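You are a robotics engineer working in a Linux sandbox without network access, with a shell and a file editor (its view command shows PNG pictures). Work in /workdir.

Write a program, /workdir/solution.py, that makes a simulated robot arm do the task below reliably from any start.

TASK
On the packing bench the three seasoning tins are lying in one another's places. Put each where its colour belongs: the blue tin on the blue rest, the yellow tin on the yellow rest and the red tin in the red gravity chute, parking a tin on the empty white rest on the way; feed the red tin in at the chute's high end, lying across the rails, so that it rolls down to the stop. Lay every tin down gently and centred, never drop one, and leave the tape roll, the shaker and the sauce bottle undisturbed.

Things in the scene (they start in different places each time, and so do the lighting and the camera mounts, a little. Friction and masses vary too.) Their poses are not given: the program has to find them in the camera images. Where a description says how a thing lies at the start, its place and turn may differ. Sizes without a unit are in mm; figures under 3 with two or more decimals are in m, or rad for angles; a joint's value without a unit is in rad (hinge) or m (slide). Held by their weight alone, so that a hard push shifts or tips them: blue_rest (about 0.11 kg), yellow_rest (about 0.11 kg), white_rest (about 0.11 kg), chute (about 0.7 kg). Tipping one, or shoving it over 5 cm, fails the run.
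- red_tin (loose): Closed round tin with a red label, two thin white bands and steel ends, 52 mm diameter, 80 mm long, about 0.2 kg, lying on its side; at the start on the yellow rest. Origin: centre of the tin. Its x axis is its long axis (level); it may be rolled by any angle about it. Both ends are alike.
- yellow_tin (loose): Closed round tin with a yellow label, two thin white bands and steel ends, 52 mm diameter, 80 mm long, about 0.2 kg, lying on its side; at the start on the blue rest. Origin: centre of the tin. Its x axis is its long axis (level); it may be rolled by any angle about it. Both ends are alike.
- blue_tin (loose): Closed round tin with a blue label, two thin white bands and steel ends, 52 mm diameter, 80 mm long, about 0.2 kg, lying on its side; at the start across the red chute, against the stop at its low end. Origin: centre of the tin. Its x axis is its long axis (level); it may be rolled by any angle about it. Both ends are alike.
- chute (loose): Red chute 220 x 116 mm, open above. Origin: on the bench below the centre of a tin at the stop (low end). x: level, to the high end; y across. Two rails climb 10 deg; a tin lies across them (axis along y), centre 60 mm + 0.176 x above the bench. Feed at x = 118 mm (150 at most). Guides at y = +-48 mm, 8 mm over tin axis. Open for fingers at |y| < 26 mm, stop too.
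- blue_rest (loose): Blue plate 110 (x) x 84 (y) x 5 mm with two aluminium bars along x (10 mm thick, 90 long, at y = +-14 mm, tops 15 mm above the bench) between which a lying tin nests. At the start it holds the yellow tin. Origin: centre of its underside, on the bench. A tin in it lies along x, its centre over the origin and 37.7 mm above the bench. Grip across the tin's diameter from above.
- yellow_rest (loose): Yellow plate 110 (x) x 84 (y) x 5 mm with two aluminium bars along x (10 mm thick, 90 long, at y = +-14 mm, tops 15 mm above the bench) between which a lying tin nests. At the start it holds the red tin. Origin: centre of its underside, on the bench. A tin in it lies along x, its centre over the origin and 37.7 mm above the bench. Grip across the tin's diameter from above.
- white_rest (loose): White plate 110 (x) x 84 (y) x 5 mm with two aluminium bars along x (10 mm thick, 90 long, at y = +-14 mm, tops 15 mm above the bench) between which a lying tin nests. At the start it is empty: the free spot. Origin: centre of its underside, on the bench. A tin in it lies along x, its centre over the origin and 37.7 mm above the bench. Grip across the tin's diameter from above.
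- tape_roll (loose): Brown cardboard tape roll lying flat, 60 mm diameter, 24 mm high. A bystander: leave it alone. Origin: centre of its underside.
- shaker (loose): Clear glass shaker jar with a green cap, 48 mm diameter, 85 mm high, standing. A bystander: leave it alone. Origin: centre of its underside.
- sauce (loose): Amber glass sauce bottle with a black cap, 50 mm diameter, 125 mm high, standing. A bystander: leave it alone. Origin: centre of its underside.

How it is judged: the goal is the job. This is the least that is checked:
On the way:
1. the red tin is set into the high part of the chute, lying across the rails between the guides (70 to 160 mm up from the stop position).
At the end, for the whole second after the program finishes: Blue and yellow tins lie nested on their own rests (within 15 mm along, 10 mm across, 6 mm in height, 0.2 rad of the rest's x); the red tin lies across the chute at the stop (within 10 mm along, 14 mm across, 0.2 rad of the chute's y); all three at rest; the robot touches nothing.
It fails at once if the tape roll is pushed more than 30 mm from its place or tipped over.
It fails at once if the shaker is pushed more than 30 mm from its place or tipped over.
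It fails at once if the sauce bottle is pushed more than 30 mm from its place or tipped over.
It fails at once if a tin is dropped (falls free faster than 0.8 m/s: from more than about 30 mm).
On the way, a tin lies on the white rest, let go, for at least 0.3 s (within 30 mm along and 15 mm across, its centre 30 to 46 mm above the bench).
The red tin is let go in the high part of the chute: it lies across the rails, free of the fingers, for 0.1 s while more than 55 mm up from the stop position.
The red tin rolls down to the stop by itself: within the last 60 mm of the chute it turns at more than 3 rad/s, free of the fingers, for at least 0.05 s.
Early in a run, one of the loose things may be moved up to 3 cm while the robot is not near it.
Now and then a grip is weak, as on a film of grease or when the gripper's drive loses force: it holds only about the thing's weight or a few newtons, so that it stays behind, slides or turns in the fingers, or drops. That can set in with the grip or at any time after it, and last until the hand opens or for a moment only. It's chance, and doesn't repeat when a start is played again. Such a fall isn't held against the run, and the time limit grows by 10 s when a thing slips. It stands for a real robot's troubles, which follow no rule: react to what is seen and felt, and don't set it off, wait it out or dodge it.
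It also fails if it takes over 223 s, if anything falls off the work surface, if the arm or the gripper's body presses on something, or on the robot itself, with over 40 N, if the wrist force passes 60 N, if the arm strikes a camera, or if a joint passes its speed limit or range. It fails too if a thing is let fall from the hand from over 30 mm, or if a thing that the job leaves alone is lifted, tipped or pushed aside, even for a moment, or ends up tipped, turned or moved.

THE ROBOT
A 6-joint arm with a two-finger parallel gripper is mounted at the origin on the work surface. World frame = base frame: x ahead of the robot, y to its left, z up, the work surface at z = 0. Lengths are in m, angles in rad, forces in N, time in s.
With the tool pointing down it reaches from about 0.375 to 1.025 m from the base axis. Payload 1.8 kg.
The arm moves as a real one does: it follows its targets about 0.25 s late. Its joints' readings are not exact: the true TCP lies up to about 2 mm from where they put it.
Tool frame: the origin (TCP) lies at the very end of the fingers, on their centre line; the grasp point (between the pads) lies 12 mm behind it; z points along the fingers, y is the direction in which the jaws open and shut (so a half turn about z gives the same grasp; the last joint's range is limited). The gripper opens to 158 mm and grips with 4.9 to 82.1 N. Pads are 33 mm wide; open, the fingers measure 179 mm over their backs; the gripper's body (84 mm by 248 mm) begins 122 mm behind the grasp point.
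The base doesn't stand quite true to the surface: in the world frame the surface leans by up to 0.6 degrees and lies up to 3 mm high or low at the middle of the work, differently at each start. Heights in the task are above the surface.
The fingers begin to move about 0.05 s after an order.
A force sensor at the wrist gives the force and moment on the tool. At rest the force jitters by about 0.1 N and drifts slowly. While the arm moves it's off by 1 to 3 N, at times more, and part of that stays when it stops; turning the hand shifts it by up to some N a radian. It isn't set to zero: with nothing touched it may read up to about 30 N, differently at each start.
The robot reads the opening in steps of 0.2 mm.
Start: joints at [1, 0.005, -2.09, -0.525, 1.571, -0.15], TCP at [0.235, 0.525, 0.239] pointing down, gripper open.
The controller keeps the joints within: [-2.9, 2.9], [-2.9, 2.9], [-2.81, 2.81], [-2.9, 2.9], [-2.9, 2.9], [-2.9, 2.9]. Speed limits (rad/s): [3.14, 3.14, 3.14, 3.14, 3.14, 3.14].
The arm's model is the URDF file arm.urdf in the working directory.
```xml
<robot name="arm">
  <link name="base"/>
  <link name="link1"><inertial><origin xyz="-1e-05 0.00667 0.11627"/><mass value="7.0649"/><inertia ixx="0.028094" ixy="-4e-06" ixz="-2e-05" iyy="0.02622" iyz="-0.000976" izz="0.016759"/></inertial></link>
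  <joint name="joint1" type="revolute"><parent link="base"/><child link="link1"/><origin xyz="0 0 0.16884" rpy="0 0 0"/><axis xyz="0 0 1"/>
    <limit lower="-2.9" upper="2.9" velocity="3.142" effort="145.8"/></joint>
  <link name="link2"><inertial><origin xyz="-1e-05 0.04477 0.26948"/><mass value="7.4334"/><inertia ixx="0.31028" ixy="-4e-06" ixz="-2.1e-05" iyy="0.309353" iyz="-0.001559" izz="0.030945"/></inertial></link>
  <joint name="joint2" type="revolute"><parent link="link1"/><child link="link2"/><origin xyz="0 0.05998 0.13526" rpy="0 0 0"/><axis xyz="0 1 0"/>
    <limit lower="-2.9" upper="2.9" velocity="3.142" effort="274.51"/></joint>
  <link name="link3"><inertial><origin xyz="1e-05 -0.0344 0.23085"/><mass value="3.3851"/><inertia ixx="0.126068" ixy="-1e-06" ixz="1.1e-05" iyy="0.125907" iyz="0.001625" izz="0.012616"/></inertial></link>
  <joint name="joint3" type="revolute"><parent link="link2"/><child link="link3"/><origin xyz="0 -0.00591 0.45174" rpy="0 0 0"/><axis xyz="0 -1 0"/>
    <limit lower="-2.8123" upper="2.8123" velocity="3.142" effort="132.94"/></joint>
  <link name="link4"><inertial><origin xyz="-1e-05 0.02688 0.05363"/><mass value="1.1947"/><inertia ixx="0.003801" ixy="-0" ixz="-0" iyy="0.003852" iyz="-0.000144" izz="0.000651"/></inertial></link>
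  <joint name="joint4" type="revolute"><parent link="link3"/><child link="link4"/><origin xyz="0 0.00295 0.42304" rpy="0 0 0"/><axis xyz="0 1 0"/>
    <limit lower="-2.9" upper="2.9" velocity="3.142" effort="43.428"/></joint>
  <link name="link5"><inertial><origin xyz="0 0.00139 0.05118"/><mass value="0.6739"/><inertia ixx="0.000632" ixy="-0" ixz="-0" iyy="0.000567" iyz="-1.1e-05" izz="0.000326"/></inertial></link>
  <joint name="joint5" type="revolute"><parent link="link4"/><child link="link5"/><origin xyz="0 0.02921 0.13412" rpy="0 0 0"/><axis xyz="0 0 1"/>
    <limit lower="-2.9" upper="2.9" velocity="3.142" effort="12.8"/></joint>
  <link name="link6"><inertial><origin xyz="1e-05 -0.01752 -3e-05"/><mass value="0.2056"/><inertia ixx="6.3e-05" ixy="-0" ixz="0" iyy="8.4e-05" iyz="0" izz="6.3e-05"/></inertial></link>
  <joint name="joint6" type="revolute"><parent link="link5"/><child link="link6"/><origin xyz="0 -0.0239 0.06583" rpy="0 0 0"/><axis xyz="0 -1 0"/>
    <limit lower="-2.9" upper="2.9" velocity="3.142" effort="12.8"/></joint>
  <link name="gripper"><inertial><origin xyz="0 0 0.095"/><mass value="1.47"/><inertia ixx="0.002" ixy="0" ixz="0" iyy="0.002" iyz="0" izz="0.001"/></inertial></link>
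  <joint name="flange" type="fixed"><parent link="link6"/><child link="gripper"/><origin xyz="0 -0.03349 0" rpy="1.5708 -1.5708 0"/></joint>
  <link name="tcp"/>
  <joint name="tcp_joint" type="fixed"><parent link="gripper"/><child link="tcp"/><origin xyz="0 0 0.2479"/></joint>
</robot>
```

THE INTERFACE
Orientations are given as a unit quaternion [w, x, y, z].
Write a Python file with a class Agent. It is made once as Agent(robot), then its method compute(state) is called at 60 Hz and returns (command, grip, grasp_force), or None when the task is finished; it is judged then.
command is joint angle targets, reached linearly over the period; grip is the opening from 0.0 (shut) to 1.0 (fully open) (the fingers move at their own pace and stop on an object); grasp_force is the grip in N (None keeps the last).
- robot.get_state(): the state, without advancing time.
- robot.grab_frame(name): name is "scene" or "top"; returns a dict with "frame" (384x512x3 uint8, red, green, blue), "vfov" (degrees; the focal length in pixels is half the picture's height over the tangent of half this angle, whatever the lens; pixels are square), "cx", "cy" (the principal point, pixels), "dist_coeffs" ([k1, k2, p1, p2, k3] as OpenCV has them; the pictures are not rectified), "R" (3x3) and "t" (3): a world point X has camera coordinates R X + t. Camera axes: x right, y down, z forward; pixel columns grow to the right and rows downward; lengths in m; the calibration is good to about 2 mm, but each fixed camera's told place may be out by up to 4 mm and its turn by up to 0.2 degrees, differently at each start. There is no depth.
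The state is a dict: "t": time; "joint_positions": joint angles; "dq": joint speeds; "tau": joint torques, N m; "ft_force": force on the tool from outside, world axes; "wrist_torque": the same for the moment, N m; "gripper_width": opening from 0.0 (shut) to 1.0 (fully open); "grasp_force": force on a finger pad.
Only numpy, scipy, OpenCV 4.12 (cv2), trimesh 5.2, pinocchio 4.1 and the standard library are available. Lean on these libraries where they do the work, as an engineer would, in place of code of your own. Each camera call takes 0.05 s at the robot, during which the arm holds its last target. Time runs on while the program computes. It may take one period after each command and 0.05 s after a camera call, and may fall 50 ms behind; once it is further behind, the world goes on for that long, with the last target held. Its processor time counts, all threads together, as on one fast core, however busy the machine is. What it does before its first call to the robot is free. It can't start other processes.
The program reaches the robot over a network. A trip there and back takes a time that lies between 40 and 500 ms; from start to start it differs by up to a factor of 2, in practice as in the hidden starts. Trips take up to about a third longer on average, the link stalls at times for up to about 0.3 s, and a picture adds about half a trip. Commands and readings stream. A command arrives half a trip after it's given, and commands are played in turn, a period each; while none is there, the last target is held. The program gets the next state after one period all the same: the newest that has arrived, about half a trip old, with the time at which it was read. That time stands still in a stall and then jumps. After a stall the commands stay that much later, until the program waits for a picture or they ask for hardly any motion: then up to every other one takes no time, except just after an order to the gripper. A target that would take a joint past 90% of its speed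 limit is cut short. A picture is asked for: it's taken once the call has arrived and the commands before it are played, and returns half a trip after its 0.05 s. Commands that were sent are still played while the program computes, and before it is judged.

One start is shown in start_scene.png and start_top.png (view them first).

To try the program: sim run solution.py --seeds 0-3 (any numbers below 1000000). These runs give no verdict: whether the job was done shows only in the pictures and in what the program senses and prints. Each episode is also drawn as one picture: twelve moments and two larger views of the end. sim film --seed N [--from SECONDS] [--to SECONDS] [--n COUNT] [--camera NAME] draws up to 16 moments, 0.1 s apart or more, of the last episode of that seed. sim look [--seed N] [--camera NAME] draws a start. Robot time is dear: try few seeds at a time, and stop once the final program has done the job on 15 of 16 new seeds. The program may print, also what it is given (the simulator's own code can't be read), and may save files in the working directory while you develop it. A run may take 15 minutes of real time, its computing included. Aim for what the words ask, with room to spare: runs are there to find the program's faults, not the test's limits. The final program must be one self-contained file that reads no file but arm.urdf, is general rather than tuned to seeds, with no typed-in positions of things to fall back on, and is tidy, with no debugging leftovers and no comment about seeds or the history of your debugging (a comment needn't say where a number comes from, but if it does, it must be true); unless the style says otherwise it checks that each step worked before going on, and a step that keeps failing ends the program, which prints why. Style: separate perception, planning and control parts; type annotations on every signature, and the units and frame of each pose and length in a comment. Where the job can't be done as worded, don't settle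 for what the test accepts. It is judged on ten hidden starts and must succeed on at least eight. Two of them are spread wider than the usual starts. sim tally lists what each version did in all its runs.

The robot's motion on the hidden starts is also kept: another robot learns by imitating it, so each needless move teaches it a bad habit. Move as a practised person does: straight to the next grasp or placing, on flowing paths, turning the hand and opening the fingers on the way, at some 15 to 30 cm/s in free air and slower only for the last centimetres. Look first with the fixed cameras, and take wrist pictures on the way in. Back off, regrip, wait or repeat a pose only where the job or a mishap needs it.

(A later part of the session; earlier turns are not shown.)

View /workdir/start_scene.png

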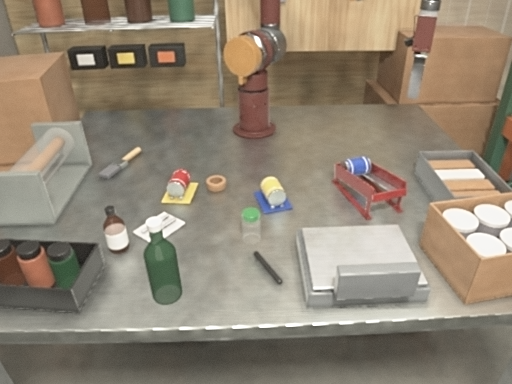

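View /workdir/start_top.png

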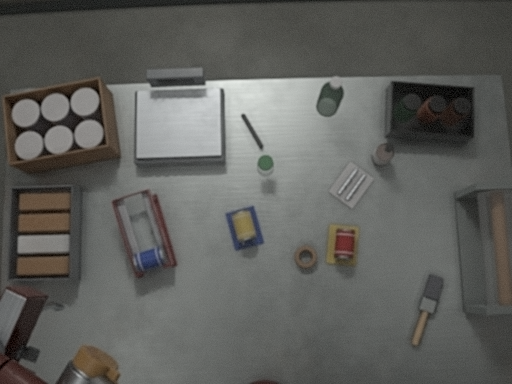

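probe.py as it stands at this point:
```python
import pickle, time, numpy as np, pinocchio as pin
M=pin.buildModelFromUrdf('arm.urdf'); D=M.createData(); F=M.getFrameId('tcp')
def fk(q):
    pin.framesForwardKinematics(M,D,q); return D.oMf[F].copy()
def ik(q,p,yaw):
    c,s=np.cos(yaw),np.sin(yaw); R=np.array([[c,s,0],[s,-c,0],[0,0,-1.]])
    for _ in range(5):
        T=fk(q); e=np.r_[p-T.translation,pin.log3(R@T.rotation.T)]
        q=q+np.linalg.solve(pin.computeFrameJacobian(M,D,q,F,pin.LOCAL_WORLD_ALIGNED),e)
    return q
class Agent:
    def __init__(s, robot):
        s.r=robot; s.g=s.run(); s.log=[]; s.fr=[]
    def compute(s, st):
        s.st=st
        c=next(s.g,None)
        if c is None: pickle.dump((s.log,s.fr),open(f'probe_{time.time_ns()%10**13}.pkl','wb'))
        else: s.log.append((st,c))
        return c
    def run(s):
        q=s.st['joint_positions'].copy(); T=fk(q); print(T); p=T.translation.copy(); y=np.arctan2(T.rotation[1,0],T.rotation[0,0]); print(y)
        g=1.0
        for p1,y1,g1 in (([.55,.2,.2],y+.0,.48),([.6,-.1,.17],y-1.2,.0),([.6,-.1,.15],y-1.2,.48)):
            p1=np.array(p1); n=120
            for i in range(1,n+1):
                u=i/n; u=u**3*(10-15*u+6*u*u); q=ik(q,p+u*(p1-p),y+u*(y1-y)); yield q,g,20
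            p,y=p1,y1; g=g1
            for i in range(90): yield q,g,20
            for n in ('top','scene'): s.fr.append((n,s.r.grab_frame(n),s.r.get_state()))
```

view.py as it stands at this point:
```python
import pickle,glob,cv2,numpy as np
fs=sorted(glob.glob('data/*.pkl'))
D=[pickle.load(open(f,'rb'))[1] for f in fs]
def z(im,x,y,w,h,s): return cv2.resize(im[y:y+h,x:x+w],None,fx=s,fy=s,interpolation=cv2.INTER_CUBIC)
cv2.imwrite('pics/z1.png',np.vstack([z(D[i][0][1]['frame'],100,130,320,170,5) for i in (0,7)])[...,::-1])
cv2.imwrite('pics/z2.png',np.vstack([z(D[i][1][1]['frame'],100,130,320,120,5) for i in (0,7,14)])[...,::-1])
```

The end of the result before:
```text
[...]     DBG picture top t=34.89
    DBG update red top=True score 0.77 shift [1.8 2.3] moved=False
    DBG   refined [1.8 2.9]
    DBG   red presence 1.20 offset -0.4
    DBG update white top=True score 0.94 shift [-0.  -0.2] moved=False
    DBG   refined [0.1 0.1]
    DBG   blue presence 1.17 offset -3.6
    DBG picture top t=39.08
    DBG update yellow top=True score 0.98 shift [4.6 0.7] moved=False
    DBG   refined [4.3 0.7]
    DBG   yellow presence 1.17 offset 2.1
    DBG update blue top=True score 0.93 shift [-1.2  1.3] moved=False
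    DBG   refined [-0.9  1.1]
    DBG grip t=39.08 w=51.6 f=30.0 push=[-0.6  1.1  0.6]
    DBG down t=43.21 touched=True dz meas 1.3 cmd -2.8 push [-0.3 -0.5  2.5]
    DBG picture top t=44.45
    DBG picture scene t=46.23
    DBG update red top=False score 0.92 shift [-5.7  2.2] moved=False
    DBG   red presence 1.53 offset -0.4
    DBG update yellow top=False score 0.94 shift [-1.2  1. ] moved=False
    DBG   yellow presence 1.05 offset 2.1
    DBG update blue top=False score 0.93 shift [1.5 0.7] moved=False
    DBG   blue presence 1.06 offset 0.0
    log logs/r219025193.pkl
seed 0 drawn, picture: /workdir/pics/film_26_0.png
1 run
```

View /workdir/pics/film_26_0.png

```bash
cd /workdir; cat > plot.py <<'E'
import pickle,sys,cv2,numpy as np
from probe import fk
D=pickle.load(open(sys.argv[1],'rb')); L=[x for x in D['log'] if x[1] is not None]
t=np.array([s['t'] for s,c in L]); P=np.array([fk(s['joint_positions']).translation for s,c in L]); F=np.array([s['ft_force'] for s,c in L]); F-=F[0]
t0,t1=(float(sys.argv[2]),float(sys.argv[3])) if len(sys.argv)>2 else (0,t[-1])
u=np.r_[True,np.diff(t)>0]; tu=t[u]; v=np.linalg.norm(np.gradient(P[u],tu,axis=0),axis=1)
rows=[('z',[(t,P[:,2])],0,.25),('speed',[(tu,v)],0,.4),('F',[(t,F[:,i]) for i in range(3)],-12,22),('w,gf',[(t,np.array([s['gripper_width']*158 for s,c in L])),(t,np.array([s['grasp_force'] for s,c in L]))],0,100)]
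im=np.full((1000,1900,3),255,np.uint8)
for k,(n,cs,lo,hi) in enumerate(rows):
    for s in range(int(t0),int(t1)+1):
        x=int((s-t0)/(t1-t0)*1900); cv2.line(im,(x,k*250),(x,k*250+250),(225,225,225)); cv2.putText(im,str(s),(x,995),0,.4,(0,0,0))
    y=int(k*250+250-(0-lo)/(hi-lo)*250); cv2.line(im,(0,y),(1900,y),(150,150,150)); cv2.putText(im,f'{n} {lo}..{hi}',(5,k*250+15),0,.5,(0,0,0))
    for (a,b),c in zip(cs,((0,0,220),(0,160,0),(220,0,0))): cv2.polylines(im,[np.c_[(a-t0)/(t1-t0)*1900,k*250+250-(np.clip(b,lo,hi)-lo)/(hi-lo)*250].astype(np.int32)],False,c)
cv2.imwrite('pics/plot.png',im)
ims=[cv2.resize(f['frame'][70:290,80:440],None,fx=1.8,fy=1.8,interpolation=cv2.INTER_CUBIC) for n,f,s in D['frames']][2:14]
while len(ims)%3: ims.append(ims[0]*0)
cv2.imwrite('pics/z1.png',np.vstack([np.hstack(ims[i:i+3]) for i in range(0,len(ims),3)])[...,::-1])
E
python plot.py logs/r219025193.pkl
```

View /workdir/pics/plot.png

View /workdir/pics/z1.png

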